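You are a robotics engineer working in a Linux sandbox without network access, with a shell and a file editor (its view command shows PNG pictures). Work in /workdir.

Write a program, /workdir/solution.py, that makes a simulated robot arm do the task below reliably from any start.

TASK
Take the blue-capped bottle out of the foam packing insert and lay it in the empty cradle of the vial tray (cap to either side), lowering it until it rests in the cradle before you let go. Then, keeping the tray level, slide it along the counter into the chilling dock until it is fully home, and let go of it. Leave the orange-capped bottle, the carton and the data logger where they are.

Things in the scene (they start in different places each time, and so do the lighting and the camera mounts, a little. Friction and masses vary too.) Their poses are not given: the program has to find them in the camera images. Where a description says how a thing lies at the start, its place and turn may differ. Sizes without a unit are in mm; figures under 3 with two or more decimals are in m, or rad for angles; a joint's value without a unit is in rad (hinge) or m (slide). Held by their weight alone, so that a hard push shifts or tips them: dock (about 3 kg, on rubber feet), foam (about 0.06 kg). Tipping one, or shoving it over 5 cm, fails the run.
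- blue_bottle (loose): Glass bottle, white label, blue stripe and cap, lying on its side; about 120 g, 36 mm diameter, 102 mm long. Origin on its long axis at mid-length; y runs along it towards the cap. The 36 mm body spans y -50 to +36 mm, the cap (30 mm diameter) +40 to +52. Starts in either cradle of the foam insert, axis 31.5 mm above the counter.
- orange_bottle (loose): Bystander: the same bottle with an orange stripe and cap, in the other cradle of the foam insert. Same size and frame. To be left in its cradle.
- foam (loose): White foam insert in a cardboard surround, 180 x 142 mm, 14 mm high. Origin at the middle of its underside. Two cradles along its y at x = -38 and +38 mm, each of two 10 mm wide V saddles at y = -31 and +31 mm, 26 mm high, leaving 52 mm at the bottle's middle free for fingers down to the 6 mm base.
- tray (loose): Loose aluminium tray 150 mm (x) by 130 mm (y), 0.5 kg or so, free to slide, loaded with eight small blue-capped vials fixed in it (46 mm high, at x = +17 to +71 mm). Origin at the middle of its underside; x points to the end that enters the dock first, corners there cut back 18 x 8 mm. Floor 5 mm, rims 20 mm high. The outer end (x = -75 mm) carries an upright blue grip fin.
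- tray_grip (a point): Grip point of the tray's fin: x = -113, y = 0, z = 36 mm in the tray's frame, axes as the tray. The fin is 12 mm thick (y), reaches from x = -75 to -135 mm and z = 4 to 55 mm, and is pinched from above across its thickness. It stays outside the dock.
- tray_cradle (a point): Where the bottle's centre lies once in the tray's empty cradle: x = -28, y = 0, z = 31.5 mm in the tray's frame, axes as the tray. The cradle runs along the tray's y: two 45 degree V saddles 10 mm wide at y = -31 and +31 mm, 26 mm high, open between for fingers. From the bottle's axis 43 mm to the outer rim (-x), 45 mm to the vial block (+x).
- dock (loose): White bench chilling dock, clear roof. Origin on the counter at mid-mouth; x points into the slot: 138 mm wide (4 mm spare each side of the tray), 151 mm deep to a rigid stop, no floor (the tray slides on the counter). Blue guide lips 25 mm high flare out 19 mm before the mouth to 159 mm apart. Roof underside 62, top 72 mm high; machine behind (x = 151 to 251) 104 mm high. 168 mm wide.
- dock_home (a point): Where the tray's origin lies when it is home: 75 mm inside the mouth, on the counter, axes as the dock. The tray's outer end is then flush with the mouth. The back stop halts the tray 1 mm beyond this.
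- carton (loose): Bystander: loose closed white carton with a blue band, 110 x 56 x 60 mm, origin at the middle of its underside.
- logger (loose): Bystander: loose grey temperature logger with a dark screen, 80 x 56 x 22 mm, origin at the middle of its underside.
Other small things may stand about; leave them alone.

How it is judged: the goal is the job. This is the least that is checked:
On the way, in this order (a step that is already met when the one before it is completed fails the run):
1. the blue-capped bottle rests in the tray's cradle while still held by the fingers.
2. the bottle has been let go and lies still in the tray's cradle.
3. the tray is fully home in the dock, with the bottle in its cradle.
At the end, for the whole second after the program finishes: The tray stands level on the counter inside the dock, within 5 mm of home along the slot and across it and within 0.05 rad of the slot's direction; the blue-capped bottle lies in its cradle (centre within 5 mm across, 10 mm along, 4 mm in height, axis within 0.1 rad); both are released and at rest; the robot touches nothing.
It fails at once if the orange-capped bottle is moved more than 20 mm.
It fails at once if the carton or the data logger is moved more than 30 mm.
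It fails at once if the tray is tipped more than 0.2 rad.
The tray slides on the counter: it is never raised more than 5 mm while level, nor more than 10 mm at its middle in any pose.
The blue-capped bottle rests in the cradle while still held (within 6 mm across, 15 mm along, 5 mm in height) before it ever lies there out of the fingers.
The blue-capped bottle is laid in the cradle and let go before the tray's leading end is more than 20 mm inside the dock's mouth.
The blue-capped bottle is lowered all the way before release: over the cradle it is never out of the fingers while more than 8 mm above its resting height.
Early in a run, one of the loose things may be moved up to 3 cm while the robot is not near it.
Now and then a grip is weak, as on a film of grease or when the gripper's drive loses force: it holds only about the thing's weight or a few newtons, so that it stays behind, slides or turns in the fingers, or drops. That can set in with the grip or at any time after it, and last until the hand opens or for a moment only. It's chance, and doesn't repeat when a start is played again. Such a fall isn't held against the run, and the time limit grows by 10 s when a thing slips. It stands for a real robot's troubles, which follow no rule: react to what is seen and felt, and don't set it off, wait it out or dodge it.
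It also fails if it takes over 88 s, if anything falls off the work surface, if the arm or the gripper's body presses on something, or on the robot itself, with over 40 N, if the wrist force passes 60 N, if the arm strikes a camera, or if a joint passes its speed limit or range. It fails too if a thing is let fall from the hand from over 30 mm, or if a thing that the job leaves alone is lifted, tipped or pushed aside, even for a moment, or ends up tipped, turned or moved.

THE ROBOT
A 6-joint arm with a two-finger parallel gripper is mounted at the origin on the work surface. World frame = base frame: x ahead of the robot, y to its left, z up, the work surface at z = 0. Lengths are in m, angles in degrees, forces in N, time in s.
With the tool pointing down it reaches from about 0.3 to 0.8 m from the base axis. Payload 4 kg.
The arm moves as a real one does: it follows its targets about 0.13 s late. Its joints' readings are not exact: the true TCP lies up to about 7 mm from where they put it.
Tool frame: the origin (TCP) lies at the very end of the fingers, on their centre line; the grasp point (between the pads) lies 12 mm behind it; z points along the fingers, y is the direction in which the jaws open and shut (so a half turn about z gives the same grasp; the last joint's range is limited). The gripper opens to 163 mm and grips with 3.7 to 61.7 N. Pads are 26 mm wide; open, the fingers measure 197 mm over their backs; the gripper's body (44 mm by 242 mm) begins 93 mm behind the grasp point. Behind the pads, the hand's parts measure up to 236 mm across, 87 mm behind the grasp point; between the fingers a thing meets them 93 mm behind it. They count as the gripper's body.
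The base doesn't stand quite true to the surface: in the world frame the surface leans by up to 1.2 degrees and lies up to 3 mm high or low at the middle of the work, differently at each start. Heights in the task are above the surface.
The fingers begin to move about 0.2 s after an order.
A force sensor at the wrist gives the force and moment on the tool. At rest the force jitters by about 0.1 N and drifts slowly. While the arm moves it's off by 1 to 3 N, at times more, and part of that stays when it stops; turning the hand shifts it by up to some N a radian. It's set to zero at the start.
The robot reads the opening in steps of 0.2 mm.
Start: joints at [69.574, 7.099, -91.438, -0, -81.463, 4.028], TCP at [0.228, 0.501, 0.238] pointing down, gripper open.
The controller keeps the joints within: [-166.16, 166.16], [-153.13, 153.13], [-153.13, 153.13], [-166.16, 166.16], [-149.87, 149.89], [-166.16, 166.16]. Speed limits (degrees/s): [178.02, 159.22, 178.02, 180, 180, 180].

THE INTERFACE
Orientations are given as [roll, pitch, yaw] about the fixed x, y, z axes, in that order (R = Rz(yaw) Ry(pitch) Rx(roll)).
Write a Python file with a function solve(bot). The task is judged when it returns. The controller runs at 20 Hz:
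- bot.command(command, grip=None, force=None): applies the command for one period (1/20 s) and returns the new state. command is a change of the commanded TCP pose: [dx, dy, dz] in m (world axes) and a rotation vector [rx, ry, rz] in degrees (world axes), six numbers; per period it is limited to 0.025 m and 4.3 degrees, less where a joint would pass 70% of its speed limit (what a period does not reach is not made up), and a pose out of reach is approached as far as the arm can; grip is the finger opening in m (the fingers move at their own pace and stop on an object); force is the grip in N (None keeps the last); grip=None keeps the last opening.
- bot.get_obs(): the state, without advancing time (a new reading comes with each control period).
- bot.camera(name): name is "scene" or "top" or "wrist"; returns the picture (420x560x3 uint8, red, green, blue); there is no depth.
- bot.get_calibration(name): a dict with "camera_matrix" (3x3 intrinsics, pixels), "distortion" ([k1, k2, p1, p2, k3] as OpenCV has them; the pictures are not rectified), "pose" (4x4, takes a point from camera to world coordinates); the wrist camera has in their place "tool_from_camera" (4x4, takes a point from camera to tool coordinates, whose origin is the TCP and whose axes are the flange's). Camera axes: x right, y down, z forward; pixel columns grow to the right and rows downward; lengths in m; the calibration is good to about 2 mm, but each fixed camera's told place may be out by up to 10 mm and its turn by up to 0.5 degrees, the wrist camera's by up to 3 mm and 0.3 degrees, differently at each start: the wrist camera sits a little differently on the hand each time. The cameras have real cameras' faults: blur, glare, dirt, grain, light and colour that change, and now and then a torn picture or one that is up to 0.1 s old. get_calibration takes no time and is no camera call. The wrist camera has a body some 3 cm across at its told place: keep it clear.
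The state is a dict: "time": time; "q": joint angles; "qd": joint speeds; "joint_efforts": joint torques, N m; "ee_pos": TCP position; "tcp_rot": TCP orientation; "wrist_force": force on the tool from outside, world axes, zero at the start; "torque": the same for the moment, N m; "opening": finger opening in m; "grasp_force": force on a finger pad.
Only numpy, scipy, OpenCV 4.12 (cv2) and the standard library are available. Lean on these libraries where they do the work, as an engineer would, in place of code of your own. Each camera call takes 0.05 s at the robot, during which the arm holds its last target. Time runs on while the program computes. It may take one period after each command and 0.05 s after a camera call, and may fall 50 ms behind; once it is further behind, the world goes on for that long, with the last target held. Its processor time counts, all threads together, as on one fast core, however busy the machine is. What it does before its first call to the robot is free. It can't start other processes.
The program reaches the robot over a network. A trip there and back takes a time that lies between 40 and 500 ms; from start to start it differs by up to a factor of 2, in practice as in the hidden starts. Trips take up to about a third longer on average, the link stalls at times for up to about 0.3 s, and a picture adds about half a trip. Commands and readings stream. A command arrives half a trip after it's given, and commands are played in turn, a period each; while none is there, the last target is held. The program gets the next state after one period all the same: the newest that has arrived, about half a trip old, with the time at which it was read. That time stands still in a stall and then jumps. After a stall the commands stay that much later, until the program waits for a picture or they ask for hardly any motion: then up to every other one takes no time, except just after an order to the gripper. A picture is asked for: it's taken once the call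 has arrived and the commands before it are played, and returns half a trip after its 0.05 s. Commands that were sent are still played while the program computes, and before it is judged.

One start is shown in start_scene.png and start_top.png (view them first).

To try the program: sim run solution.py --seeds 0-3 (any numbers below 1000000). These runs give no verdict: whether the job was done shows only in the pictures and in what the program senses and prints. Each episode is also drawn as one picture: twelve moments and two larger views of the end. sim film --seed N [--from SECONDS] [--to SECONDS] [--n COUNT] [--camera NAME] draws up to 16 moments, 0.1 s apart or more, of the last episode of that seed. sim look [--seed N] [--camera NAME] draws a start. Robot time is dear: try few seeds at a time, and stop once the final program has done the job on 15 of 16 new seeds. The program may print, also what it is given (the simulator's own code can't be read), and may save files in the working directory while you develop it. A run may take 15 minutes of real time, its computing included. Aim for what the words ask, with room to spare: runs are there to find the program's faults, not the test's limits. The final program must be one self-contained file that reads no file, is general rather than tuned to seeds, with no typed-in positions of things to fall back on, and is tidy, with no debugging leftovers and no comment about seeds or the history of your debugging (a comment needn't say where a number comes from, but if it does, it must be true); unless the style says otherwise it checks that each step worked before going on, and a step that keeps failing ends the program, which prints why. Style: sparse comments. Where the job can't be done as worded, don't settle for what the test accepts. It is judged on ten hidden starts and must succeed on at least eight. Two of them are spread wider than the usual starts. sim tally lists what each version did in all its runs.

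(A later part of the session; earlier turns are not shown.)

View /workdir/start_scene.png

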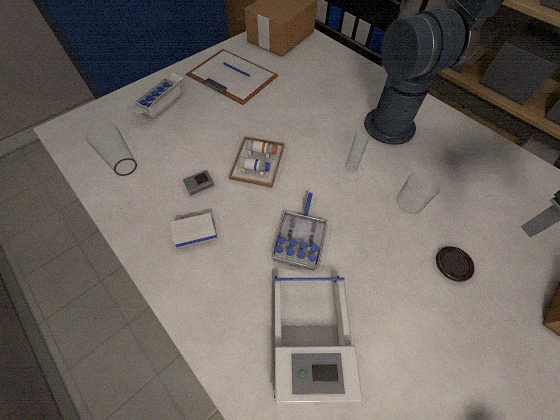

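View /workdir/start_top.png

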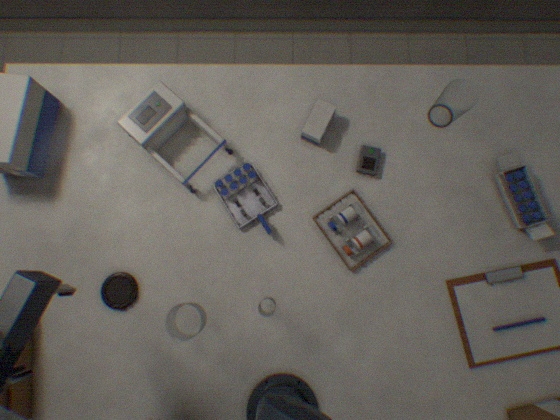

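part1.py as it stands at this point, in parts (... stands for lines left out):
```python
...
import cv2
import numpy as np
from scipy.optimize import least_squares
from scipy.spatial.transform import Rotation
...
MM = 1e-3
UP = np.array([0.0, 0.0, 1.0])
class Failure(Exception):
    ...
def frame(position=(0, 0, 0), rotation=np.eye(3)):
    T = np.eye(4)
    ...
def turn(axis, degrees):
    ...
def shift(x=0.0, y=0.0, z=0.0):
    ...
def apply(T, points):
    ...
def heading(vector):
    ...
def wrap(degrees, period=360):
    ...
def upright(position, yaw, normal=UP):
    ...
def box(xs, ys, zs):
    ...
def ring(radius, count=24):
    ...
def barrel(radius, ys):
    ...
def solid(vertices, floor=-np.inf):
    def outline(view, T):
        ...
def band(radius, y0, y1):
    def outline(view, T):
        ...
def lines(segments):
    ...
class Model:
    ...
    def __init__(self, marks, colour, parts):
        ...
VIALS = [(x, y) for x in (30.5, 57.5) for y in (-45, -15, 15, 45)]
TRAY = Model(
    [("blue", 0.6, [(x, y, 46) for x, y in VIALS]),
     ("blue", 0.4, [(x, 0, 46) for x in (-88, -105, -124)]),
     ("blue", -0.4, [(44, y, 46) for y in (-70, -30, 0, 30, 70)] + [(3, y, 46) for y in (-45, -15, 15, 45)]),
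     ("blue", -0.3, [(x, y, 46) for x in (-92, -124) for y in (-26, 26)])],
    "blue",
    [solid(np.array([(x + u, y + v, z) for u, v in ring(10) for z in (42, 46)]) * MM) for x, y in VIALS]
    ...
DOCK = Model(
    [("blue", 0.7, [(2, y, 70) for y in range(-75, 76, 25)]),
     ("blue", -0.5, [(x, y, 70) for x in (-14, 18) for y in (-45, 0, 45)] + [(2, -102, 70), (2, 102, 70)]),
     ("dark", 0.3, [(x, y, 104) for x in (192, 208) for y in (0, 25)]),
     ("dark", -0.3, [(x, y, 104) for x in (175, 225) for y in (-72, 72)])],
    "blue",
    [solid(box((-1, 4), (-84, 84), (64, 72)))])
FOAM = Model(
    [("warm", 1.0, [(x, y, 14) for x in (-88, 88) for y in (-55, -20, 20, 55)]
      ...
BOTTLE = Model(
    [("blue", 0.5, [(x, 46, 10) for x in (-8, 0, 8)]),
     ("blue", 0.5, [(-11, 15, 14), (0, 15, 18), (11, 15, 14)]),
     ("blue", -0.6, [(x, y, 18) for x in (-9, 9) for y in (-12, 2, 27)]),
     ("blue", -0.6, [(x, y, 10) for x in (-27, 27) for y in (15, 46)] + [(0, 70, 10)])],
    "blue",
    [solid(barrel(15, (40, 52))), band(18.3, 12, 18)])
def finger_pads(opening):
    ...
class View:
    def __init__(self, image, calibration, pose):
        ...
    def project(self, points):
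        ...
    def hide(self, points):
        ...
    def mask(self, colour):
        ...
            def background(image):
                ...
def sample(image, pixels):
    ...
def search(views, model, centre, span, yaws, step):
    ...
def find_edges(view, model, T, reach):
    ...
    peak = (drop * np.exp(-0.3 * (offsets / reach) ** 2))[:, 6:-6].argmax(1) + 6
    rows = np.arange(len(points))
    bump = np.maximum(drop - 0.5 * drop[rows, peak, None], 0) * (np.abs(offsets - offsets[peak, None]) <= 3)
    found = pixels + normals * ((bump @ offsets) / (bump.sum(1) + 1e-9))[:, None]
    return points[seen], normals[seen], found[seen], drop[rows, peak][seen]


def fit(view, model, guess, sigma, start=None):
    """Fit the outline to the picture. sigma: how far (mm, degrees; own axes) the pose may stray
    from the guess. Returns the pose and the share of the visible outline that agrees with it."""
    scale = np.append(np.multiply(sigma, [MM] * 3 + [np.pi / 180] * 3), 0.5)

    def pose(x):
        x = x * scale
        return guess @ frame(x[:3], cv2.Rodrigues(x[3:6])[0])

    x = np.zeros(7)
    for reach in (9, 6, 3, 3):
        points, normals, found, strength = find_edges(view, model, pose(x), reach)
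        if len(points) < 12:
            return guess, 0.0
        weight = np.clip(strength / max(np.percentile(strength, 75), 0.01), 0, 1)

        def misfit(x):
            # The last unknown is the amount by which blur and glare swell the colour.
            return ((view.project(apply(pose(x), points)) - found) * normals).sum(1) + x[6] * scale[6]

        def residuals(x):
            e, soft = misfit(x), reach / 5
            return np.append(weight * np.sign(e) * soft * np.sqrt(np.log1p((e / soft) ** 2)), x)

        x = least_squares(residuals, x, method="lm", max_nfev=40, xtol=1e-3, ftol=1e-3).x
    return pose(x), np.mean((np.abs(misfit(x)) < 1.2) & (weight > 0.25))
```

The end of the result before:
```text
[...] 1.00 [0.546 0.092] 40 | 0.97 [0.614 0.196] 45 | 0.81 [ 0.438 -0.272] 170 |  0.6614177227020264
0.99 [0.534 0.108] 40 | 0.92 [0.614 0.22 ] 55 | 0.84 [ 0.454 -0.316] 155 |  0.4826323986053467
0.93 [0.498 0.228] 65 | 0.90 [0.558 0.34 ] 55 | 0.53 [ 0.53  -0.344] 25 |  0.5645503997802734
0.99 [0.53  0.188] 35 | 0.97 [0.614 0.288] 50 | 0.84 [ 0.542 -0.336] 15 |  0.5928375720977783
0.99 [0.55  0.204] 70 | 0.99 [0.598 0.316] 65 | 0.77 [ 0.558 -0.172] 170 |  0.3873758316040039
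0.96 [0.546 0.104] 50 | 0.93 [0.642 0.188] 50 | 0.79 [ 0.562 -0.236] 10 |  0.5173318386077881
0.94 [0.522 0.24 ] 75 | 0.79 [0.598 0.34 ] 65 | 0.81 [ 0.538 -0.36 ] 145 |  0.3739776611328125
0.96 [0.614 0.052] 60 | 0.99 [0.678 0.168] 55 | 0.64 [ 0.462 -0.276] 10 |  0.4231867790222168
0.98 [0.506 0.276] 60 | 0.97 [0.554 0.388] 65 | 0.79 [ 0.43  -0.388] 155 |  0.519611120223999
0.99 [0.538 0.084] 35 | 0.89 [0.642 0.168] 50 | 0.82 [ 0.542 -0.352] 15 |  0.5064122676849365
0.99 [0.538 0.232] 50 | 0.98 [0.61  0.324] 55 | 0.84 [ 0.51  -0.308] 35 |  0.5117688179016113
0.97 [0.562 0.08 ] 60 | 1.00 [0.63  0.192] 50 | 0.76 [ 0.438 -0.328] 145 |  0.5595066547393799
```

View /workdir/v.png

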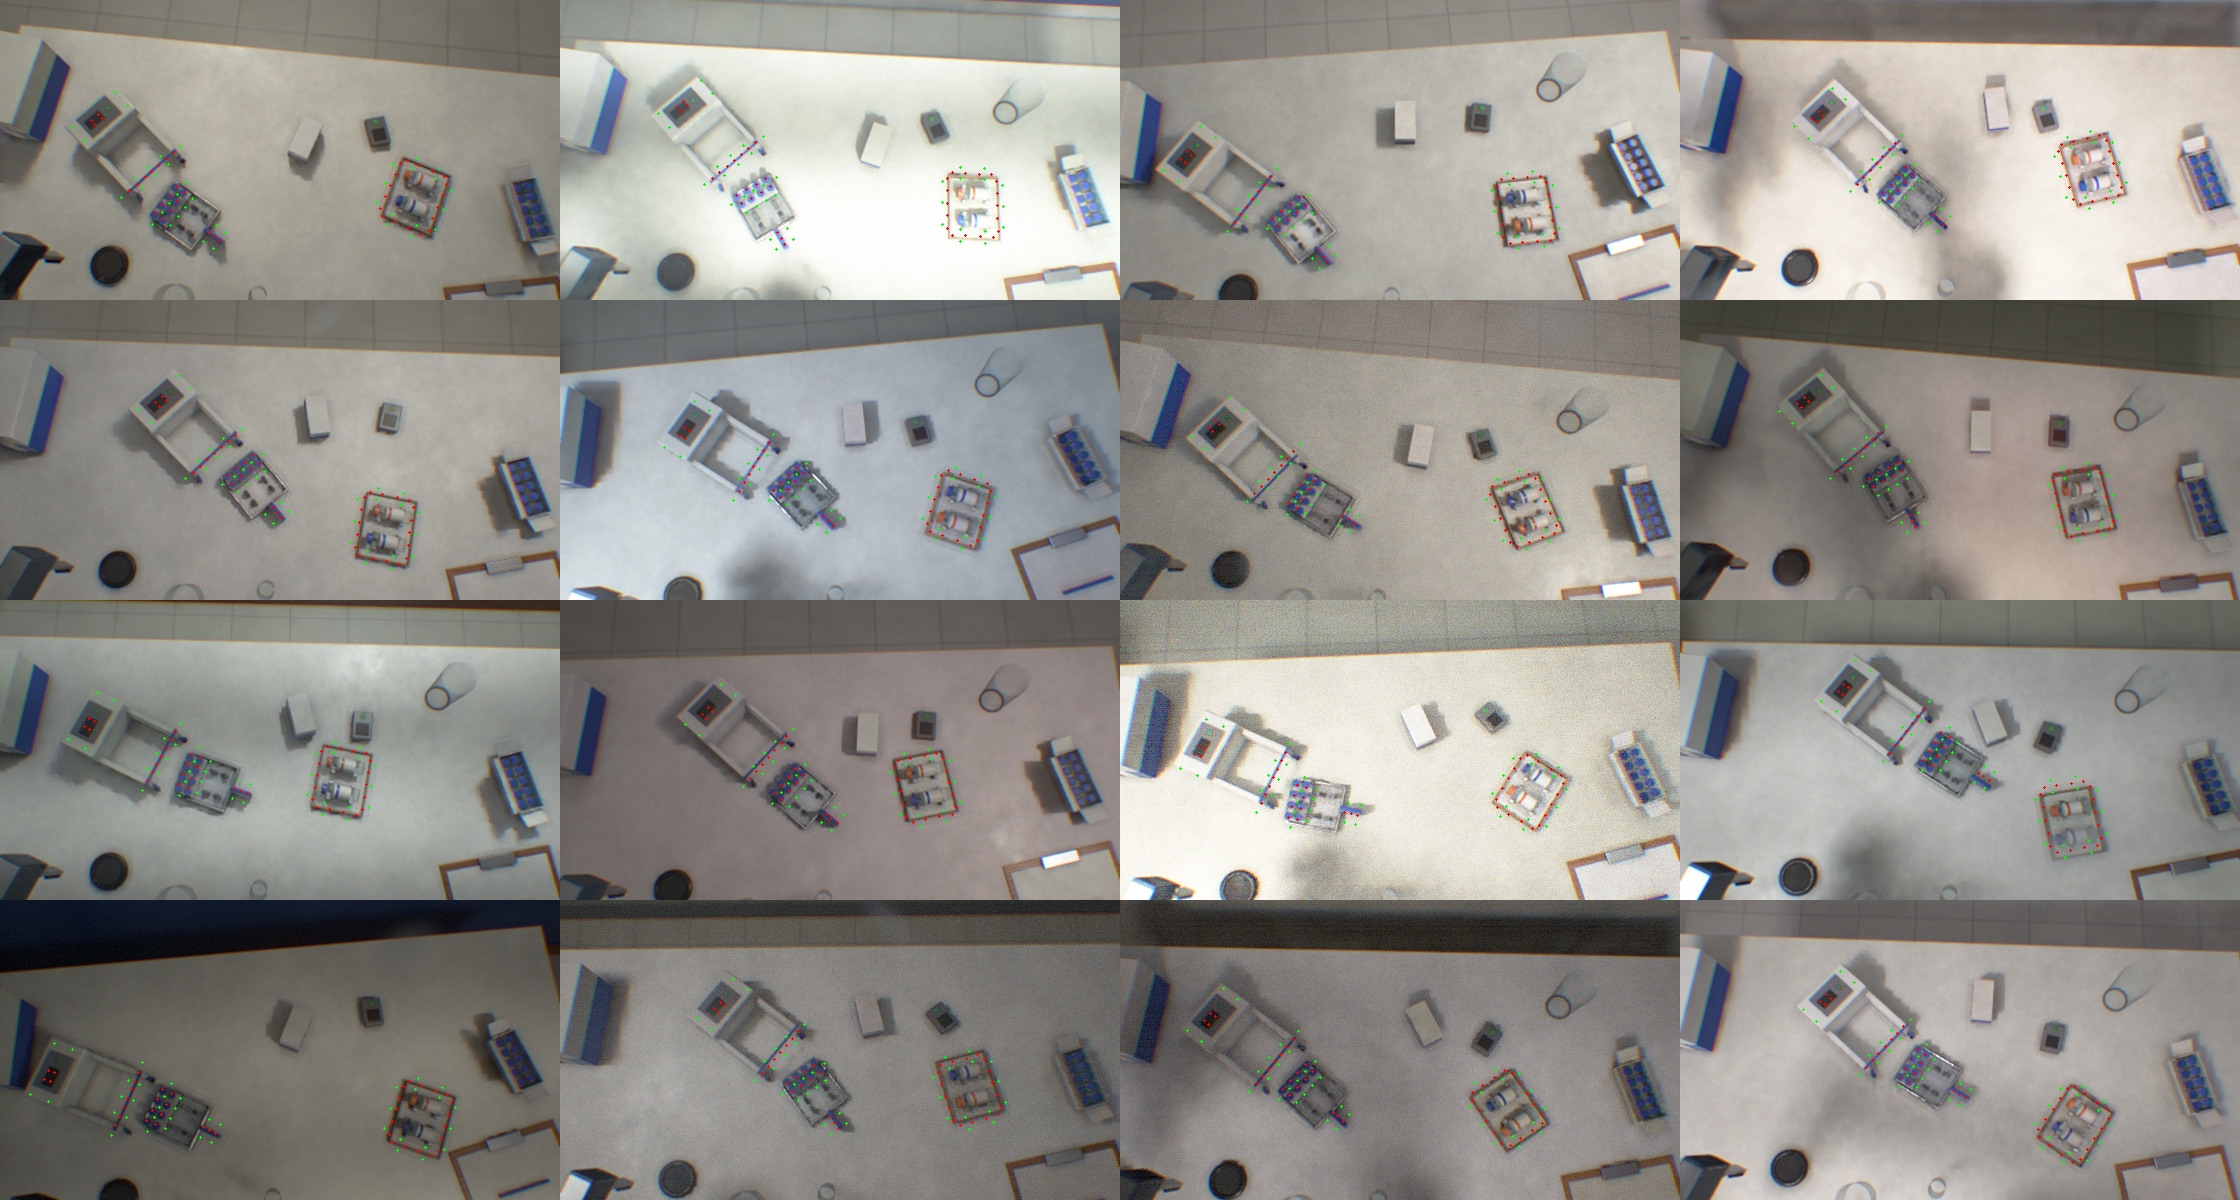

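```bash
cd /workdir; cat > t2.py <<'E'
from part1 import *
import pickle,glob,time
np.set_printoptions(precision=2,suppress=True,linewidth=200)
def tool(o): return frame(o['ee_pos'],Rotation.from_euler('xyz',o['tcp_rot'],degrees=True).as_matrix())
def show(T): return f"{T[:3,3]*1e3} {Rotation.from_matrix(T[:3,:3]).as_euler('xyz',degrees=True)}"
def draw(im,v,m,T):
    p,n,f,s=find_edges(v,m,T,3)
    for q,r in zip(v.project(apply(T,p)),f):
        cv2.circle(im,np.int32(r*2+1),1,(0,255,0),-1);cv2.circle(im,np.int32(q*2+1),1,(255,0,0),-1)
def hide_hand(v,T,w):
    w=w/MM/2
    for s in(-1,1): v.hide(apply(T,np.vstack([box((-14,14),(s*(w-1),s*(w+16)),(1,)),box((-16,16),(s*(w-1),s*(w+24)),(-100,))])))
    v.hidden[395:]=1
if __name__=='__main__':
  res=[];out=[]
  for f in sorted(glob.glob('data/start_*')):
    d=pickle.load(open(f,'rb'));c,im=d['wrist'];v=View(im,c,c['tool_from_camera'])
    m=finger_pads(d['obs']['opening']);T,q=fit(v,m,np.eye(4),(3,3,3,.01,.01,.3));print(show(T),q);res.append(T[:3,3])
    im=cv2.resize(im,None,fx=2,fy=2);draw(im,v,m,T);out.append(im[460:760])
  print(np.mean(res,0)*1e3,np.std(res,0)*1e3)
  s,l,c,sc=pickle.load(open('data/p1.pkl','rb'));o2=[]
  for tag,im,o in s:
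    v=View(im,c,c['tool_from_camera']);T,q=fit(v,finger_pads(o['opening']),np.eye(4),(3,3,3,.01,.01,.3));print(tag,'fingers',show(T),q)
    v=View(im,c,tool(o)@c['tool_from_camera']);hide_hand(v,tool(o),o['opening']);im=cv2.resize(im,None,fx=2,fy=2)
    im[cv2.resize(v.hidden,None,fx=2,fy=2)>0,1]//=2
    L={'dock_hi':'td','dock_lo':'td','fin':'t','cradle':'t','closed':'t'}.get(tag,'fb')
    for k in L:
        m,cen,yaw={'t':(TRAY,(.53,.16,0),55),'d':(DOCK,(.64,.24,0),45),'f':(FOAM,(.57,-.27,0),160),'b':(BOTTLE,(.59,-.26,.0315),70)}[k]
        t=time.time();sc,T0=search([v],m,cen,.05,yaw-(90 if k=='b' else 0)+np.arange(-21,22,3),.002)
        T,q=fit(v,m,T0,(10,10,6,1,1,5) if k!='b' else (10,10,6,3,.01,8));print('   ',k,round(sc,2),show(T0),show(T),round(q,2),round(time.time()-t,2));draw(im,v,m,T)
    o2.append(im)
  cv2.imwrite('v.png',np.vstack([np.hstack([o2[1],o2[3]]),np.hstack([o2[5],o2[6]]),np.hstack(out[:2])])[...,::-1])
E
python3 t2.py
```

View /workdir/v.png

```text
[-0.85 -0.13  4.1 ] [ 0.    0.   -0.13] 0.8285714285714286
[-2.79  1.51  4.66] [-0.    0.   -0.05] 0.8235294117647058
[0.35 0.02 2.96] [ 0.    0.   -0.09] 0.8
[-2.36  0.79  2.75] [ 0.    0.   -0.04] 0.7714285714285715
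[-0.3  -2.31  3.34] [ 0.    0.   -0.06] 0.8
[1.67 1.01 4.97] [ 0.    0.   -0.09] 0.8235294117647058
[-2.26 -0.12  2.95] [ 0.    0.   -0.07] 0.8
[-0.34  0.91  0.25] [ 0.    0.   -0.01] 0.7714285714285715
[-1.82  1.04  4.15] [ 0.   0.  -0.1] 0.8571428571428571
[-1.07 -1.44  3.78] [ 0.    0.   -0.08] 0.8285714285714286
[-0.52  1.73  4.06] [ 0.    0.   -0.09] 0.7647058823529411
[ 1.18 -0.15  3.06] [ 0.    0.   -0.03] 0.7714285714285715
[-1.46 -0.67  4.09] [-0.    0.   -0.04] 0.8
[-0.6   1.97  3.43] [ 0.    0.   -0.08] 0.7714285714285715
[-0.85  1.54  3.36] [ 0.    0.   -0.08] 0.8
[-2.6  -1.26  0.67] [0.   0.   0.01] 0.7714285714285715
[-0.91  0.28  3.29] [1.25 1.21 1.23]
dock_hi fingers [-2.13  1.3   3.62] [ 0.    0.   -0.13] 0.8285714285714286
    t 1.0 [536. 166.   0.] [ 0.  0. 49.] [534.89 165.98   2.25] [ 0.29 -0.52 53.38] 0.94 0.06
    d 0.7 [630. 240.   0.] [ 0.  0. 45.] [636.65 234.42   0.34] [ 0.08 -0.04 45.67] 1.0 0.16
dock_lo fingers [-1.93  1.22  2.73] [ 0.    0.   -0.16] 0.8571428571428571
    t 0.91 [542. 172.   0.] [ 0.  0. 55.] [536.1  165.68   2.16] [-0.25 -1.22 53.49] 0.93 0.07
    d 0.7 [632. 238.   0.] [ 0.  0. 45.] [637.77 234.66   1.8 ] [ 0.13 -0.19 45.59] 1.0 0.17
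fin fingers [-1.11  1.6   1.23] [ 0.    0.   -0.05] 0.9310344827586207
    t 0.52 [530. 158.   0.] [ 0.  0. 52.] [535.03 165.45  -3.91] [ 0.17 -0.1  53.35] 0.46 0.11
cradle fingers [-1.13  1.61  1.18] [ 0.    0.   -0.01] 0.9310344827586207
    t 0.77 [548. 150.   0.] [ 0.  0. 40.] [549.36 153.78  -0.89] [-1.06  0.66 43.82] 0.25 0.11
closed fingers [-0.09 -2.35 -0.28] [-0.   -0.    0.01] 0.3333333333333333
    t 1.0 [534. 166.   0.] [ 0.  0. 49.] [533.48 167.83   0.09] [ 0.96 -0.89 53.27] 0.89 0.08
bot_hi fingers [-1.26  1.62  1.86] [ 0.    0.   -0.02] 0.9310344827586207
    f 0.87 [ 554. -252.    0.] [  0.   0. 157.] [ 553.73 -250.34   -0.39] [ -0.83  -0.13 156.45] 1.0 0.06
    b 1.0 [ 588.  -272.    31.5] [  0.   0. -17.] [ 586.61 -272.48   44.63] [  6.6    0.37 -23.33] 0.63 0.09
bot_lo fingers [-1.03  1.71  1.12] [ 0.    0.   -0.02] 0.9333333333333333
    f 0.74 [ 554. -250.    0.] [  0.   0. 157.] [ 553.29 -250.28   -1.7 ] [ -0.63   0.07 156.47] 0.93 0.05
    b 1.0 [ 582.  -270.    31.5] [  0.   0. -29.] [ 585.49 -272.     38.29] [  5.02  -0.24 -23.43] 0.58 0.06
```

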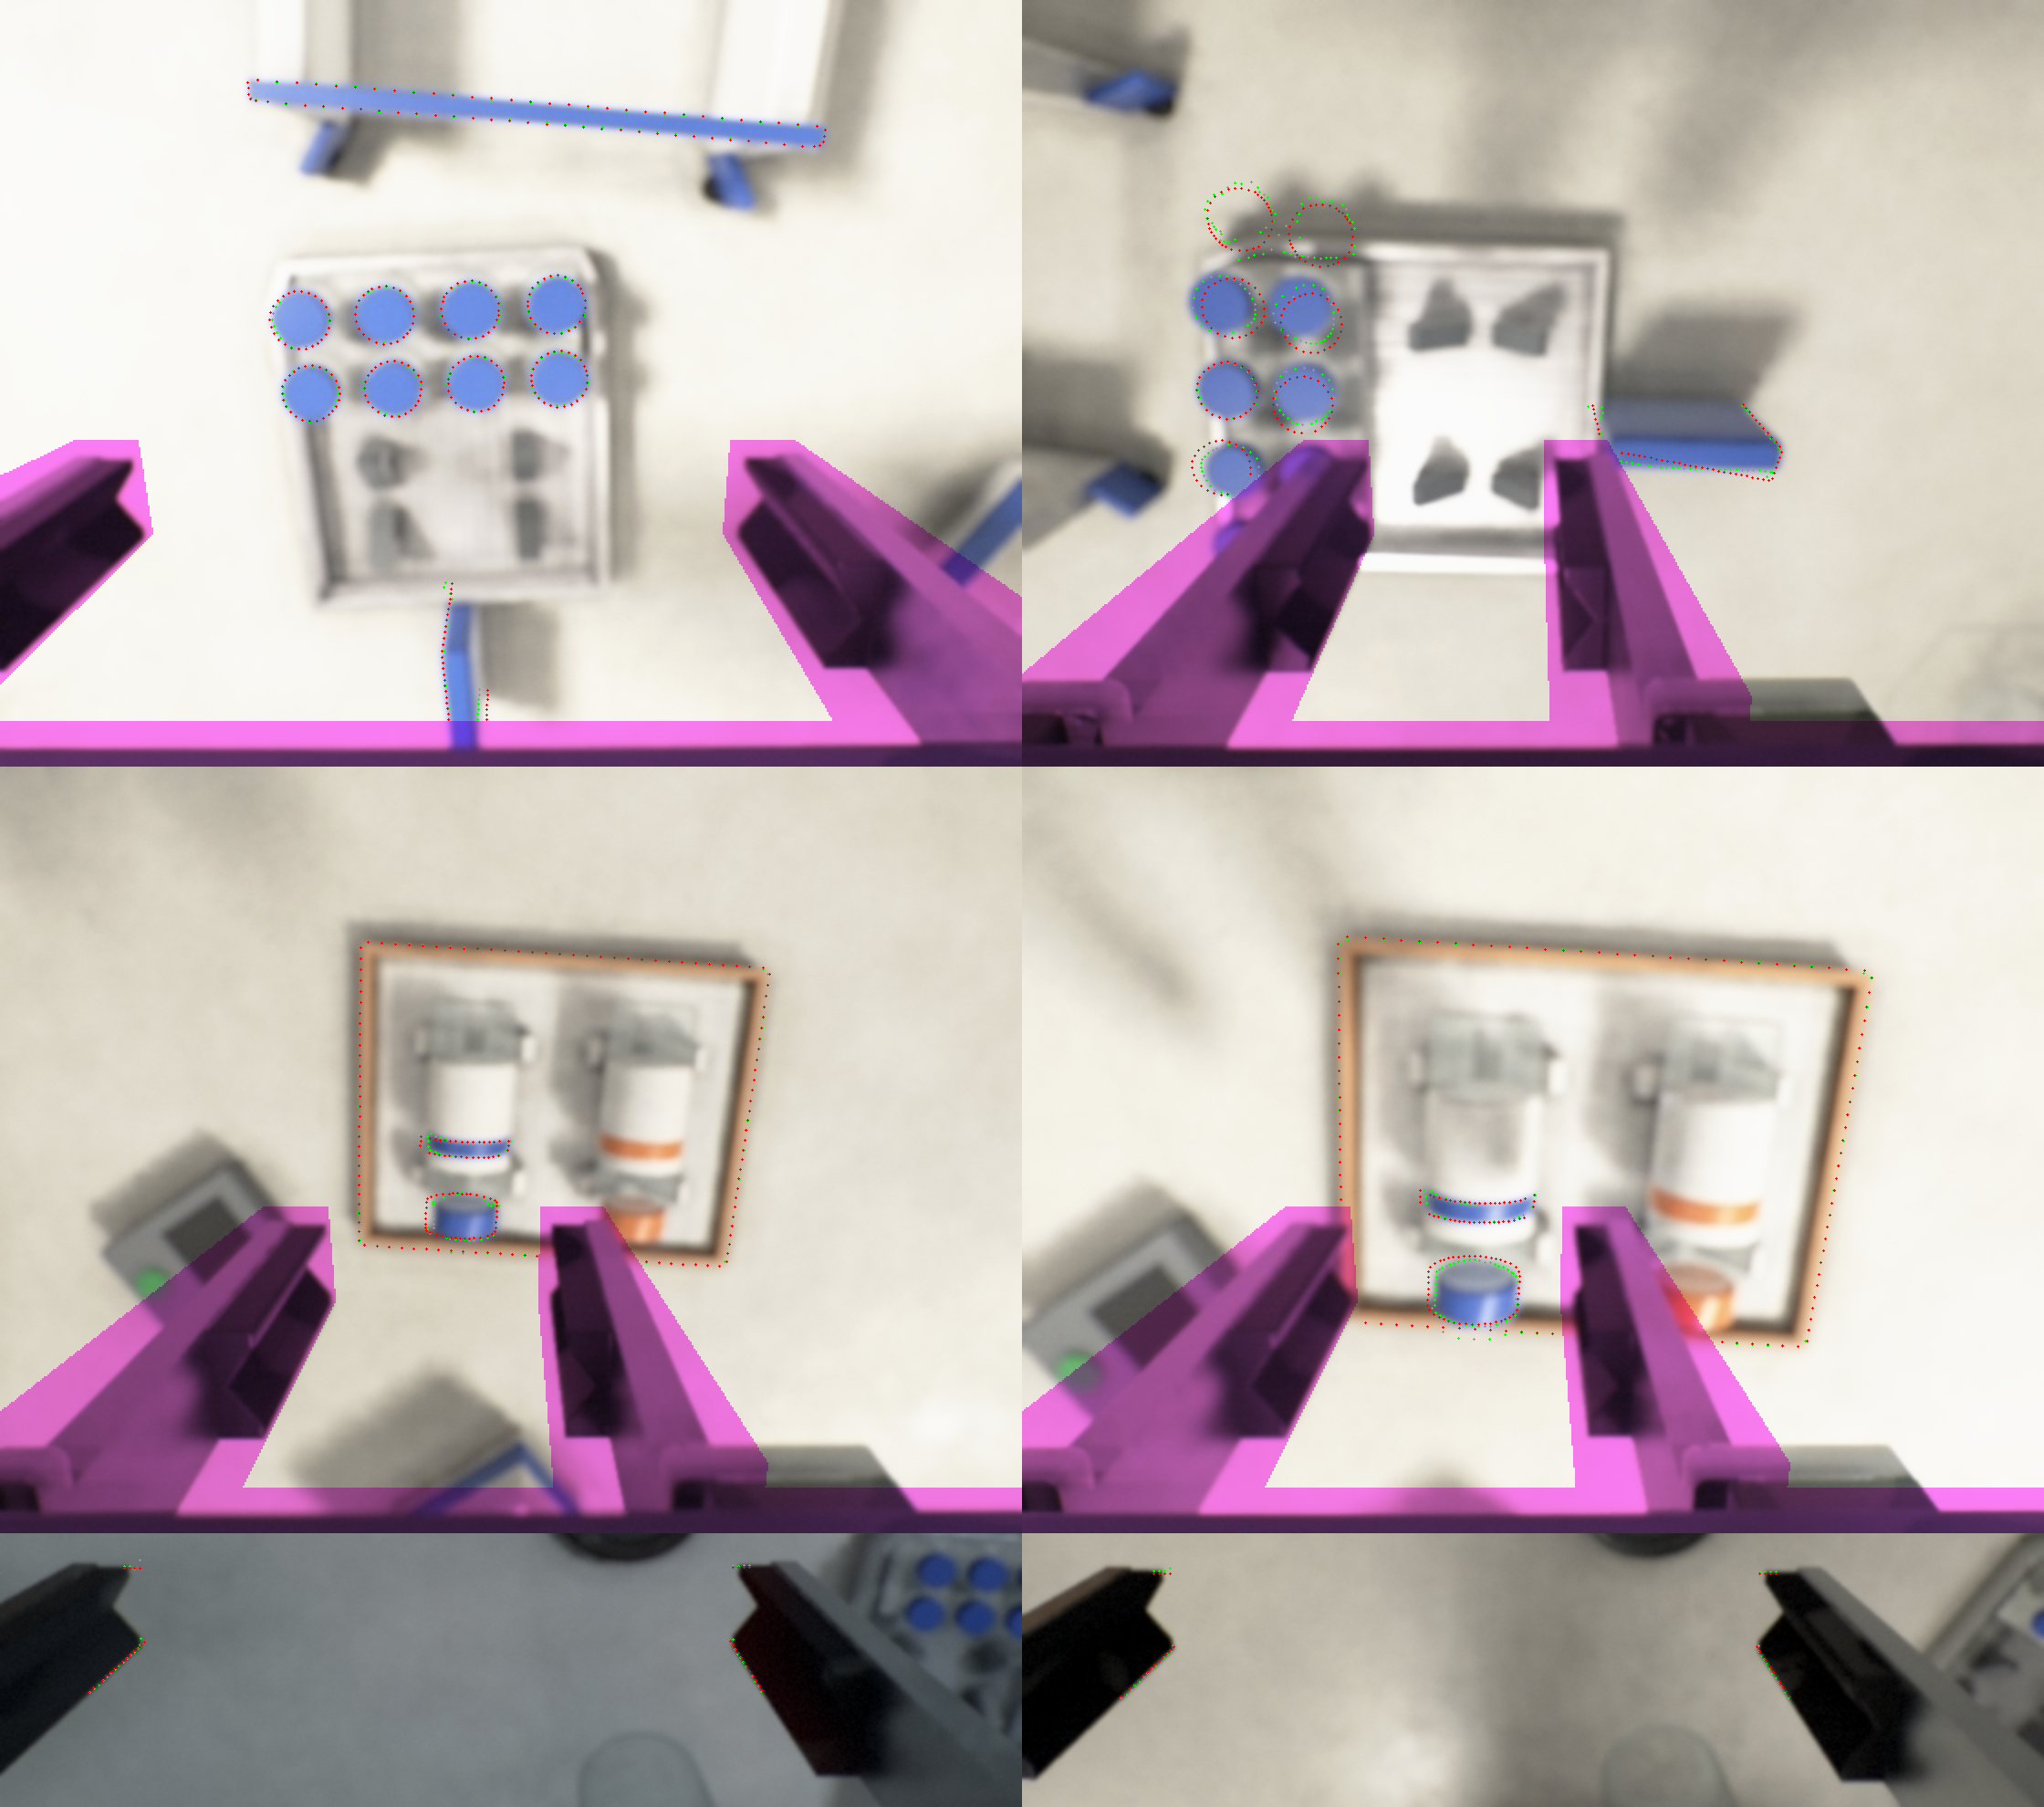

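```bash
cd /workdir; cat > dims.py <<'E'
from t2 import *
def dist(v,m,T,found):
    seg=np.concatenate([p(v,T) for p in m.parts]);a,b,c=np.moveaxis(v.project(apply(T,seg)),1,0)
    d=b-a;L=(d**2).sum(1)+1e-9;t=np.clip(((found[:,None]-a)*d).sum(2)/L,0,1);r=found[:,None]-a-t[...,None]*d
    n=d[:,::-1]*(1,-1)/np.sqrt(L)[:,None];n*=np.sign(((a-c)*n).sum(1))[:,None]
    k=np.linalg.norm(r,axis=2).argmin(1);return (r[np.arange(len(k)),k]*n[k]).sum(1)
def bundle(build,p0,items,psig,sig,reach=4):
    # items: (group, view, T)
    G=sorted({g for g,_,_ in items});x=np.r_[p0,np.zeros(6*len(G))].astype(float);n=len(p0)
    def P(x,g,T): y=x[n+6*G.index(g):][:6];return T@frame(y[:3]*MM,cv2.Rodrigues(np.radians(y[3:]))[0])
    for it in range(3):
        F=[]
        for g,v,T in items:
            p,nn,f,s=find_edges(v,build(x[:n]),P(x,g,T),reach);F.append(f[s>0.35*np.percentile(s,75)])
        def res(x):
            m=build(x[:n]);return np.concatenate([dist(v,m,P(x,g,T),f) for (g,v,T),f in zip(items,F)]+[(x[:n]-p0)/psig*.5,x[n:]/np.tile(sig,len(G))*.5])
        r=least_squares(res,x,loss='cauchy',f_scale=.7,max_nfev=15,diff_step=None);x=r.x
    print('dims',x[:n],'mad',np.median(abs(r.fun)));print(x[n:].reshape(-1,6));return x
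if __name__=='__main__':
  s,l,c,sc=pickle.load(open('data/p1.pkl','rb'))
  V=[]
  for tag,im,o in s:
    v=View(im,c,tool(o)@shift(1.2*MM,-1.5*MM,0)@c['tool_from_camera']);hide_hand(v,tool(o),o['opening']);V.append(v)
  its=[]
  for i in (5,6):
    F,q=fit(V[i],FOAM,upright((.5535,-.25,-.001),156.5),(10,10,6,1,1,5));its.append((i,V[i],F@turn('z',180)@shift(.038,0,.0315)));print(show(F))
  bundle(lambda p:Model([],'blue',[solid(barrel(p[0],p[1:3])),band(p[3],p[4],p[5])]),[14,40,52,18,12,18],its,np.array([3,3,.1,3,5,5]),[1,3,.3,.1,.01,.1],6)
  def tray(p): return Model([],'blue',[solid(np.array([(x+u,y*p[2]/30+v,z) for u,v in ring(p[3]) for z in(p[4],46)])*MM) for x in p[:2] for y in(-45,-15,15,45)]+[solid(box((p[5],p[6]),(-p[7],p[7]),(p[8],55)),floor=22*MM)])
  its=[]
  for i in (0,1,2,3,4):
    F,q=fit(V[i],TRAY,upright((.535,.166,.001),53.4),(3,3,3,.7,.7,1));its.append((i,V[i],F));print(show(F),q)
  bundle(tray,[30.5,57.5,30,10,42,-135,-75,6,4],its,np.array([2,2,.01,1,3,1,1,1,10]),[3,3,3,.3,.3,1])
  def pads(p,w):
    return Model([],'shade',[lines([((p[0],s*(w+3),0),(p[0],s*(w+7),0),(10,s*(w+6),-10)),((-p[1],s*(w+p[2]),-4),(-p[1],s*(w+p[2]),-32),(-10,s*(w+6),-15))]) for s in(-1,1)])
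  A=[]
  for f in sorted(glob.glob('data/start_*')):
    d=pickle.load(open(f,'rb'));cc,im=d['wrist'];A.append(View(im,cc,cc['tool_from_camera']))
  B=[(View(im,c,c['tool_from_camera']),o['opening']*500) for tag,im,o in s if tag!='closed']
  for p in [(10,10,0),(9,9,0),(8,9,0),(8,9,1),(8,9,.5),(8,8,.5),(8,8,1),(7,8,1),(7,7,1)]:
    R=np.array([fit(v,pads(p,81.63),np.eye(4),(3,3,3,.01,.01,.3))[0][:3,3] for v in A])*1e3
    print(p,R.mean(0),R.std(0),*[fit(v,pads(p,w),np.eye(4),(3,3,3,.01,.01,.3))[0][:3,3]*1e3 for v,w in B[1:5]])
E
python3 dims.py
```

```text
[ 554.72 -251.96   -0.46] [ -0.82  -0.12 156.46]
[ 554.3  -251.9    -1.74] [ -0.66   0.06 156.47]
dims [13.93 47.63 52.   16.14 13.97 18.  ] mad 0.3036034758496319
[[-0.56  0.46  0.03  0.03  0.    0.04]
 [-0.58  0.36 -0.05 -0.02 -0.    0.  ]]
[534.5  167.64   2.35] [ 0.15 -0.3  53.44] 0.943089430894309
[535.45 167.28   2.3 ] [-0.17 -0.77 53.52] 0.9369747899159664
[535.44 167.43  -2.16] [ 0.07 -0.22 53.17] 0.7169811320754716
[535.68 167.95  -0.03] [ 0.39 -0.62 53.33] 0.9075144508670521
[535.36 168.2    0.21] [ 0.86 -0.79 53.31] 0.8809523809523809
dims [  30.07   57.02   30.     10.01   44.5  -133.    -76.13    4.2     3.98] mad 0.2283700164292144
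[[-0.05  2.19 -2.64  1.89  0.04 -0.68]
 [ 0.2   2.02 -1.67  1.83  0.17 -0.8 ]
 [-0.78  1.77  2.21  0.13 -0.08  0.14]
 [-0.84 -0.28  1.59 -0.11  0.67 -0.29]
 [-0.79 -0.41  0.93 -0.36  0.92 -0.28]]
(10, 10, 0) [-0.85  0.36  4.35] [1.24 1.24 0.95] [-1.92  1.2   2.73] [-1.11  1.6   1.23] [-1.13  1.61  1.15] [-1.27  1.62  1.86]
(9, 9, 0) [-2.15  0.32  0.01] [1.23 1.19 0.01] [-3.12  1.39  0.39] [-1.28  1.76  3.42] [-0.91  1.68  2.63] [-1.47  1.74  4.28]
(8, 9, 0) [-2.16  0.31  0.01] [1.23 1.19 0.02] [-3.15  1.38  0.03] [-0.87  1.83  4.47] [-0.38  1.76  3.55] [-1.04  1.78  5.41]
(8, 9, 1) [-3.25  0.06  0.01] [1.24 1.21 0.01] [-4.25  1.15  0.01] [-5.7   0.88  0.  ] [0.85 4.03 1.42] [1.41 0.07 0.62]
(8, 9, 0.5) [-2.7   0.19  0.01] [1.24 1.2  0.03] [-3.7   1.27  0.02] [-4.05  1.22  0.  ] [-1.03  1.55  4.71] [1.26 0.61 0.9 ]
(8, 8, 0.5) [-3.69  0.19  0.01] [1.24 1.2  0.01] [-4.68  1.26  0.  ] [-4.96  1.24 -0.  ] [0.03 3.11 2.86] [1.44 0.45 0.53]
(8, 8, 1) [-3.4   0.15  0.28] [2.05 1.95 0.76] [-5.24  1.15  0.  ] [-6.61  0.9  -0.01] [0.81 4.34 1.54] [ 1.41 -0.04  0.61]
(7, 8, 1) [-3.3   0.16  0.34] [2.27 2.14 0.93] [-5.24  1.15  0.  ] [-6.62  0.9   0.  ] [1.67 4.6  1.92] [ 2.21 -0.11  1.04]
(7, 7, 1) [-2.89 -0.27  0.6 ] [2.94 2.92 1.19] [ 1.38 -3.88  1.62] [-7.49  0.88 -0.12] [1.22 3.28 2.6 ] [ 2.33 -0.25  0.83]
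```

```bash
cd /workdir; python3 - <<'E'
s=open('part1.py').read()
i=s.index('    x = np.zeros(7)\n')
s=s[:i]+'''    x = np.zeros(7)
    for reach in (9, 6, 3, 3):
        points, normals, found, strength = find_edges(view, model, pose(x), reach)
        if len(points) < 12:
            return guess, 0.0
        weight = np.clip(strength / max(np.percentile(strength, 75), 0.01), 0, 1)

        def misfit(x):
            # The last unknown is the amount by which blur and glare swell the colour.
            return ((view.project(apply(pose(x), points)) - found) * normals).sum(1) + x[6] * scale[6]

        x = x + least_squares(lambda dx: np.append(weight * misfit(x + dx), 0.5 * (x + dx)), np.zeros(7),
                              loss="cauchy", f_scale=reach / 4, max_nfev=12, ftol=1e-3).x
    return pose(x), np.mean((np.abs(misfit(x)) < 1.2) & (weight > 0.25))
'''
s=s.replace('sigma, start=None','sigma')
open('part1.py','w').write(s)
E
python3 dims.py | tail -22
cat > t3.py <<'E'
from t2 import *
s,l,c,sc=pickle.load(open('data/p1.pkl','rb'));out=[]
for i in (5,6):
    tag,im,o=s[i];v=View(im,c,tool(o)@shift(1.2*MM,-1.5*MM,0)@c['tool_from_camera']);hide_hand(v,tool(o),o['opening'])
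    F,q=fit(v,FOAM,upright((.5535,-.25,-.001),156.5),(10,10,6,1,1,5));B=F@turn('z',180)@shift(.038,0,.0315)
    im=cv2.resize(im,None,fx=5,fy=5,interpolation=cv2.INTER_CUBIC)
    for P in (barrel(18,(-50,12,36)),barrel(15,(40,52))):
        for q in v.project(apply(B,P)): cv2.circle(im,np.int32(q*5+2),2,(255,0,0),-1)
    out.append(im[500:1700,850:1900])
cv2.imwrite('v.png',np.hstack(out)[...,::-1])
E
python3 t3.py
```

View /workdir/v.png

```text
[[-0.5   0.76  0.03  0.03  0.    0.04]
 [-0.43  0.61 -0.04 -0.02 -0.    0.01]]
[534.43 168.48   1.78] [ 0.72 -1.11 53.22] 0.943089430894309
[535.98 168.24   1.57] [-0.08 -2.11 53.35] 0.9173553719008265
[534.65 168.23   2.07] [ 0.77 -3.01 52.71] 0.9672131147540983
[535.66 168.2    0.19] [ 0.56 -1.04 53.17] 0.9302325581395349
[535.39 168.41   0.18] [ 0.91 -1.17 53.17] 0.8928571428571429
dims [  29.96   56.88   30.     10.01   44.5  -133.21  -76.19    4.23    3.98] mad 0.22055089370835457
[[-0.84  1.47 -1.73  1.21  1.2  -0.43]
 [-0.92  1.75 -0.75  1.63  1.69 -0.61]
 [ 0.68  0.85  1.82  0.06 -0.01  0.31]
 [-0.85 -0.38  1.33 -0.23  1.06 -0.14]
 [-0.78 -0.57  0.94 -0.49  1.17 -0.18]]
(10, 10, 0) [-1.08  0.48  5.95] [1.24 1.21 1.3 ] [-2.    1.14  3.25] [-1.15  1.57  1.5 ] [-1.2   1.64  1.48] [-1.37  1.61  2.24]
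(9, 9, 0) [-2.    0.25 10.13] [1.25 1.21 1.68] [-2.98  1.24  8.56] [-1.66  1.65  4.96] [-1.37  1.73  3.99] [-2.18  1.65  6.76]
(8, 9, 0) [-2.    0.26 12.78] [1.25 1.2  1.72] [-2.99  1.29 11.35] [-1.76  1.62  7.86] [-1.27  1.7   6.38] [-2.2   1.65  9.43]
(8, 9, 1) [-3.12  0.03  8.63] [1.26 1.22 6.67] [-4.12  1.07 12.96] [-5.47  0.83 17.38] [-4.87  0.84 15.54] [-5.26  0.99 17.27]
(8, 9, 0.5) [-2.55  0.14 13.85] [1.26 1.21 1.8 ] [-3.56  1.18 12.59] [-3.61  1.22 12.61] [-2.92  1.3  10.6 ] [-3.71  1.32 13.28]
(8, 8, 0.5) [-3.61  0.17  3.98] [1.27 1.2  6.1 ] [-4.55  1.18 13.  ] [-4.59  1.23 15.13] [-3.9   1.22 13.1 ] [-4.7   1.32 15.87]
(8, 8, 1) [-4.24  0.05  0.37] [1.28 1.2  0.55] [-5.31  1.16  0.02] [-6.4   0.84 19.9 ] [-5.88  0.73 18.23] [-6.21  0.98 19.65]
(7, 8, 1) [-4.3   0.07 -0.53] [1.24 1.21 1.96] [-5.31  1.16  0.02] [-6.25  0.87 22.22] [-5.86  0.93 20.7 ] [-6.11  1.   21.93]
(7, 7, 1) [-5.32  0.06 -1.57] [1.24 1.23 2.35] [-6.31  1.16 -0.01] [-7.02  0.92 24.36] [-4.31  2.23 16.79] [-6.95  1.04 24.08]
```

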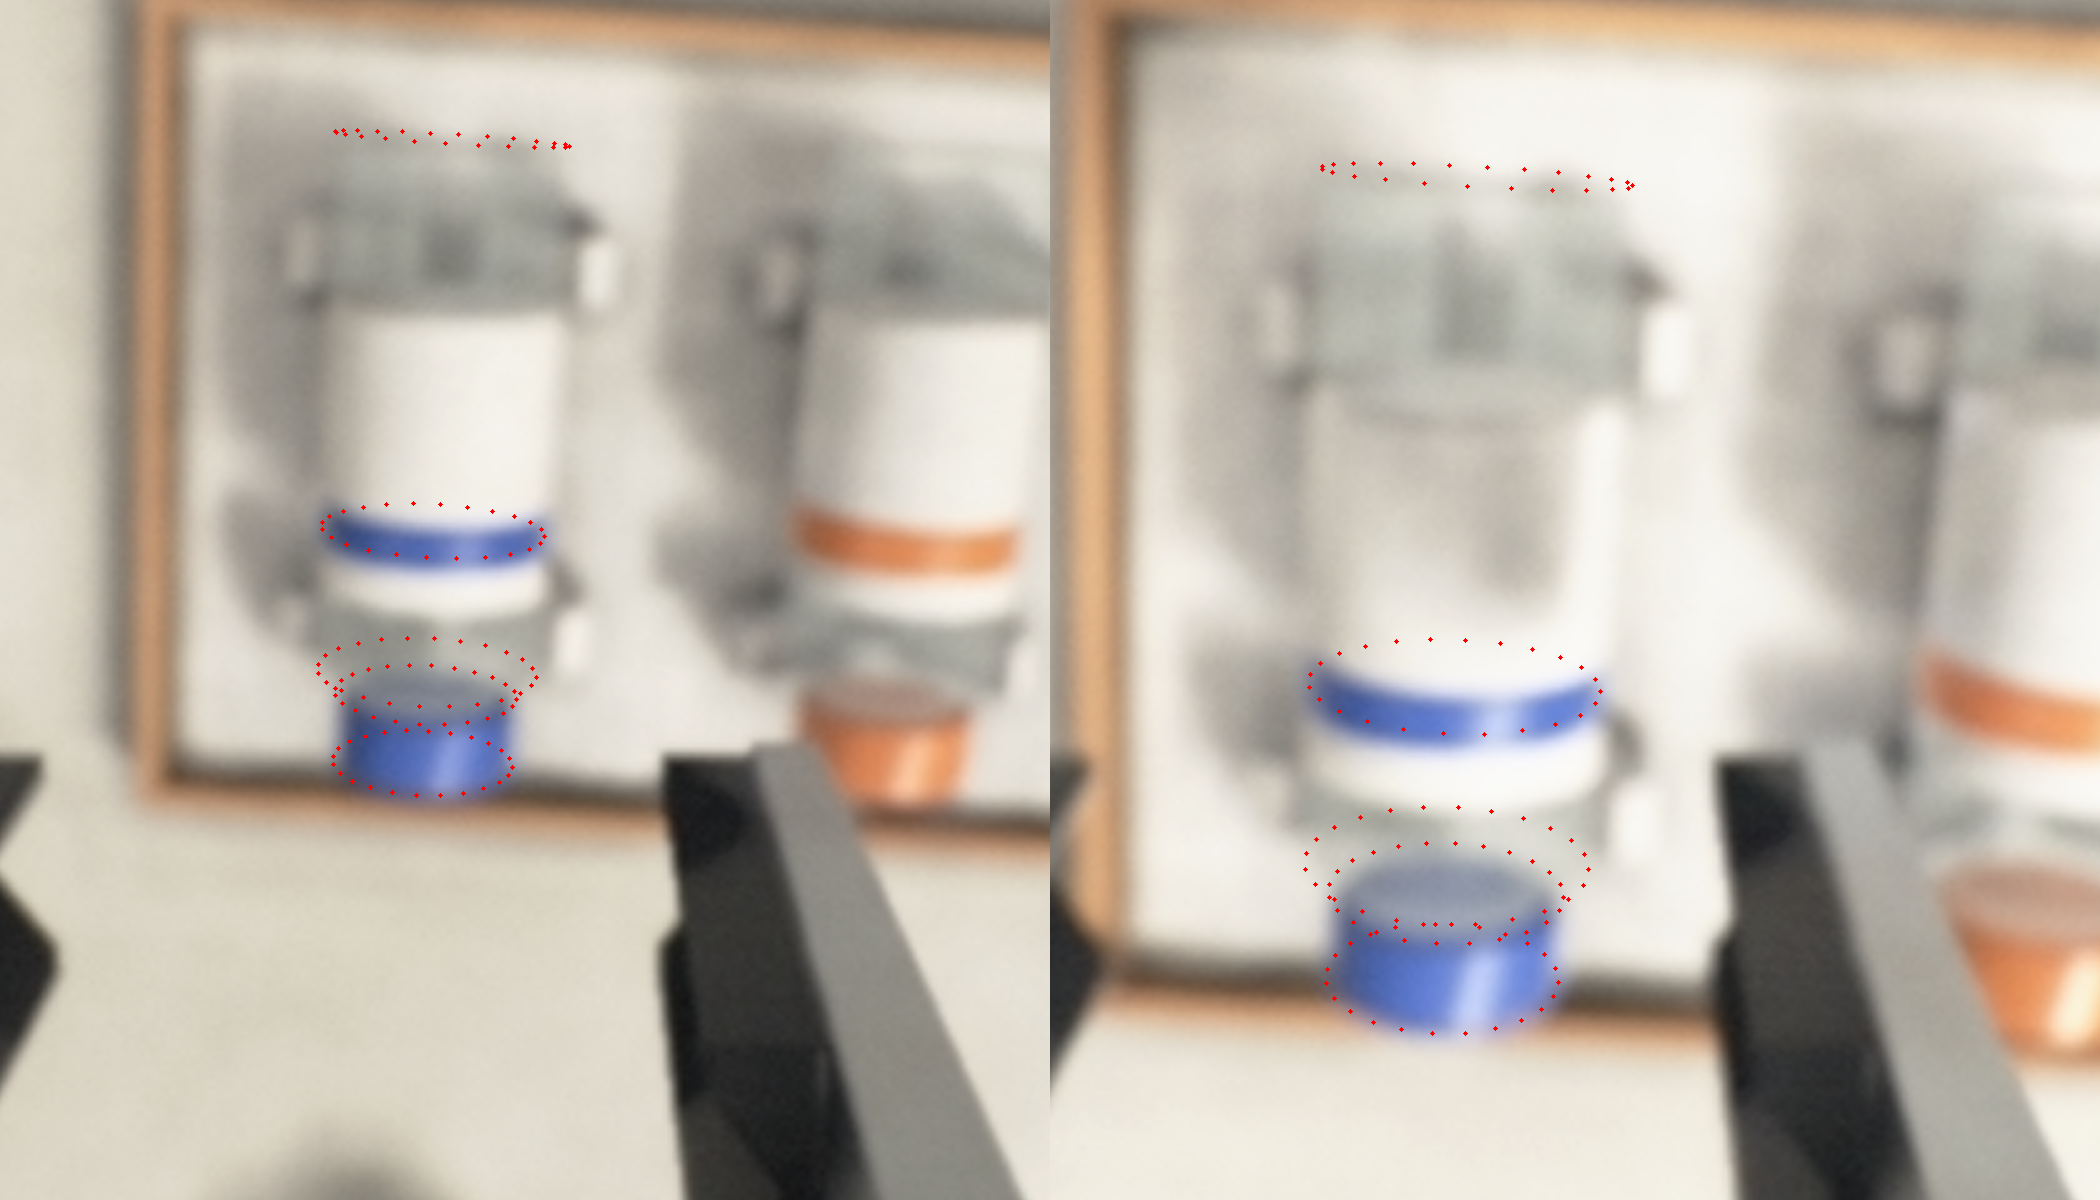

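```bash
cd /workdir; cat > dims2.py <<'E'
from dims import *
s,l,c,sc=pickle.load(open('data/p1.pkl','rb'))
V=[]
for tag,im,o in s:
    v=View(im,c,tool(o)@shift(.5*MM,-1.5*MM,0)@c['tool_from_camera']);hide_hand(v,tool(o),o['opening']);V.append(v)
its=[]
for i in (5,6):
    F,q=fit(V[i],FOAM,upright((.5535,-.25,-.001),156.5),(10,10,6,1,1,5));its.append((i,V[i],F@turn('z',180)@shift(.038,0,.0315)));print(show(F))
bundle(lambda p:Model([],'blue',[band(p[0],p[1],p[2]),band(p[3],p[4],p[5])]),[15,40,52,18,7,13],its,np.array([3,3,.1,3,5,5]),[1,3,.3,.1,.01,.1],3)
def tray(p): return Model([],'blue',[solid(np.array([(x+u,y*p[2]/30+v,z) for u,v in ring(p[3]) for z in(p[4],46)])*MM) for x in p[:2] for y in(-45,-15,15,45)]+[solid(np.vstack([box((p[5],p[6]),(-p[7],p[7]),(8,p[8])),box((p[5]+p[9],p[6]-p[9]),(-p[7]+p[9],p[7]-p[9]),(p[8]+p[9],))]),floor=22*MM)])
its=[]
for i in (0,1,2,3,4):
    F,q=fit(V[i],TRAY,upright((.535,.168,.001),53.4),(3,3,3,.01,.01,1));its.append((i,V[i],F));print(show(F),q)
bundle(tray,[30,57,30,10,44.5,-135,-75,6,52,3],its,np.array([2,2,.01,1,3,1,1,1,2,2]),[3,3,3,1,1,1])
def pads(p,w):
    return Model([],'shade',[lines([((p[0],s*(w+3),0),(p[0],s*(w+7),0),(10,s*(w+6),-10)),((-p[1],s*(w+p[2]),-4),(-p[1],s*(w+p[2]),-32),(-10,s*(w+6),-15))]) for s in(-1,1)])
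A=[]
for f in sorted(glob.glob('data/start_*')):
    d=pickle.load(open(f,'rb'));cc,im=d['wrist'];A.append(View(im,cc,cc['tool_from_camera']))
B=[(View(im,c,c['tool_from_camera']),o['opening']*500) for tag,im,o in s if tag!='closed']
for p in [(10.5,10.5,0),(11,11,0),(11,10.5,0),(11,11,.3),(11.5,11.5,.3),(11.5,11,.3),(12,12,.5)]:
    R=np.array([fit(v,pads(p,81.63),np.eye(4),(3,3,3,.01,.01,.3))[0][:3,3] for v in A])*1e3
    print(p,R.mean(0),R.std(0),*[fit(v,pads(p,w),np.eye(4),(3,3,3,.01,.01,.3))[0][:3,3]*1e3 for v,w in B[1:5]])
E
python3 dims2.py
```

```text
[ 555.02 -251.08   -1.53] [ -0.9   -0.27 156.46]
[ 554.57 -251.     -2.6 ] [ -0.61   0.02 156.47]
dims [13.93 39.62 52.   17.83  7.03 13.26] mad 0.25215209576129605
[[-0.49  0.68  0.08  0.02  0.    0.04]
 [-0.09  0.65 -0.11 -0.04 -0.    0.14]]
[534.09 166.88   2.82] [ 0.   -0.   53.46] 0.9469387755102041
[534.53 166.31   2.62] [-0.   -0.   53.53] 0.9662447257383966
[533.29 166.3   -2.05] [ 0.   -0.   53.05] 0.8769230769230769
[535.21 168.04  -0.42] [ 0.  -0.  53.5] 0.8588235294117647
[535.1  167.02   1.55] [ 0.   -0.   53.62] 0.8247011952191236
dims [  30.34   57.31   30.     10.05   44.77 -132.26  -75.74    4.01   58.01    3.  ] mad 0.19563106274429548
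[[ 0.04  2.37 -3.45  2.06 -0.53 -0.68]
 [ 0.58  2.07 -2.3   1.85 -0.65 -0.79]
 [ 1.07  0.44  1.68  0.08 -0.9   0.19]
 [-0.6   0.06  1.22  0.45 -0.33 -0.28]
 [ 0.4   0.89 -1.16  0.71 -0.28 -0.42]]
(10.5, 10.5, 0) [-0.61  0.48  3.46] [1.24 1.21 1.2 ] [-1.59  1.14  1.04] [-1.03  1.51  0.2 ] [-1.1   1.6   0.28] [-1.21  1.55  0.83]
(11, 11, 0) [-0.18  0.46  1.17] [1.23 1.21 1.04] [-1.21  1.15 -0.96] [-0.92  1.45 -1.06] [-0.98  1.54 -0.97] [-1.05  1.5  -0.6 ]
(11, 10.5, 0) [-0.63  0.48  2.29] [1.23 1.21 1.13] [-1.65  1.14  0.04] [-1.22  1.48 -0.44] [-1.28  1.57 -0.37] [-1.37  1.53  0.08]
(11, 11, 0.3) [-0.48  0.4   1.88] [1.24 1.21 1.1 ] [-1.51  1.07 -0.29] [-1.58  1.29  0.27] [-1.65  1.39  0.37] [-1.64  1.36  0.65]
(11.5, 11.5, 0.3) [-0.09  0.37 -0.22] [1.24 1.22 1.02] [-1.11  1.1  -2.3 ] [-1.45  1.23 -1.02] [-1.53  1.33 -0.91] [-1.49  1.31 -0.74]
(11.5, 11, 0.3) [-0.53  0.38  0.8 ] [1.24 1.21 1.03] [-1.56  1.08 -1.31] [-1.75  1.27 -0.4 ] [-1.83  1.36 -0.3 ] [-1.81  1.34 -0.06]
(12, 12, 0.5) [ 0.11  0.31 -1.86] [1.24 1.22 1.1 ] [-0.88  1.1  -4.01] [-1.76  1.07 -1.42] [-1.85  1.17 -1.28] [-1.72  1.16 -1.32]
```

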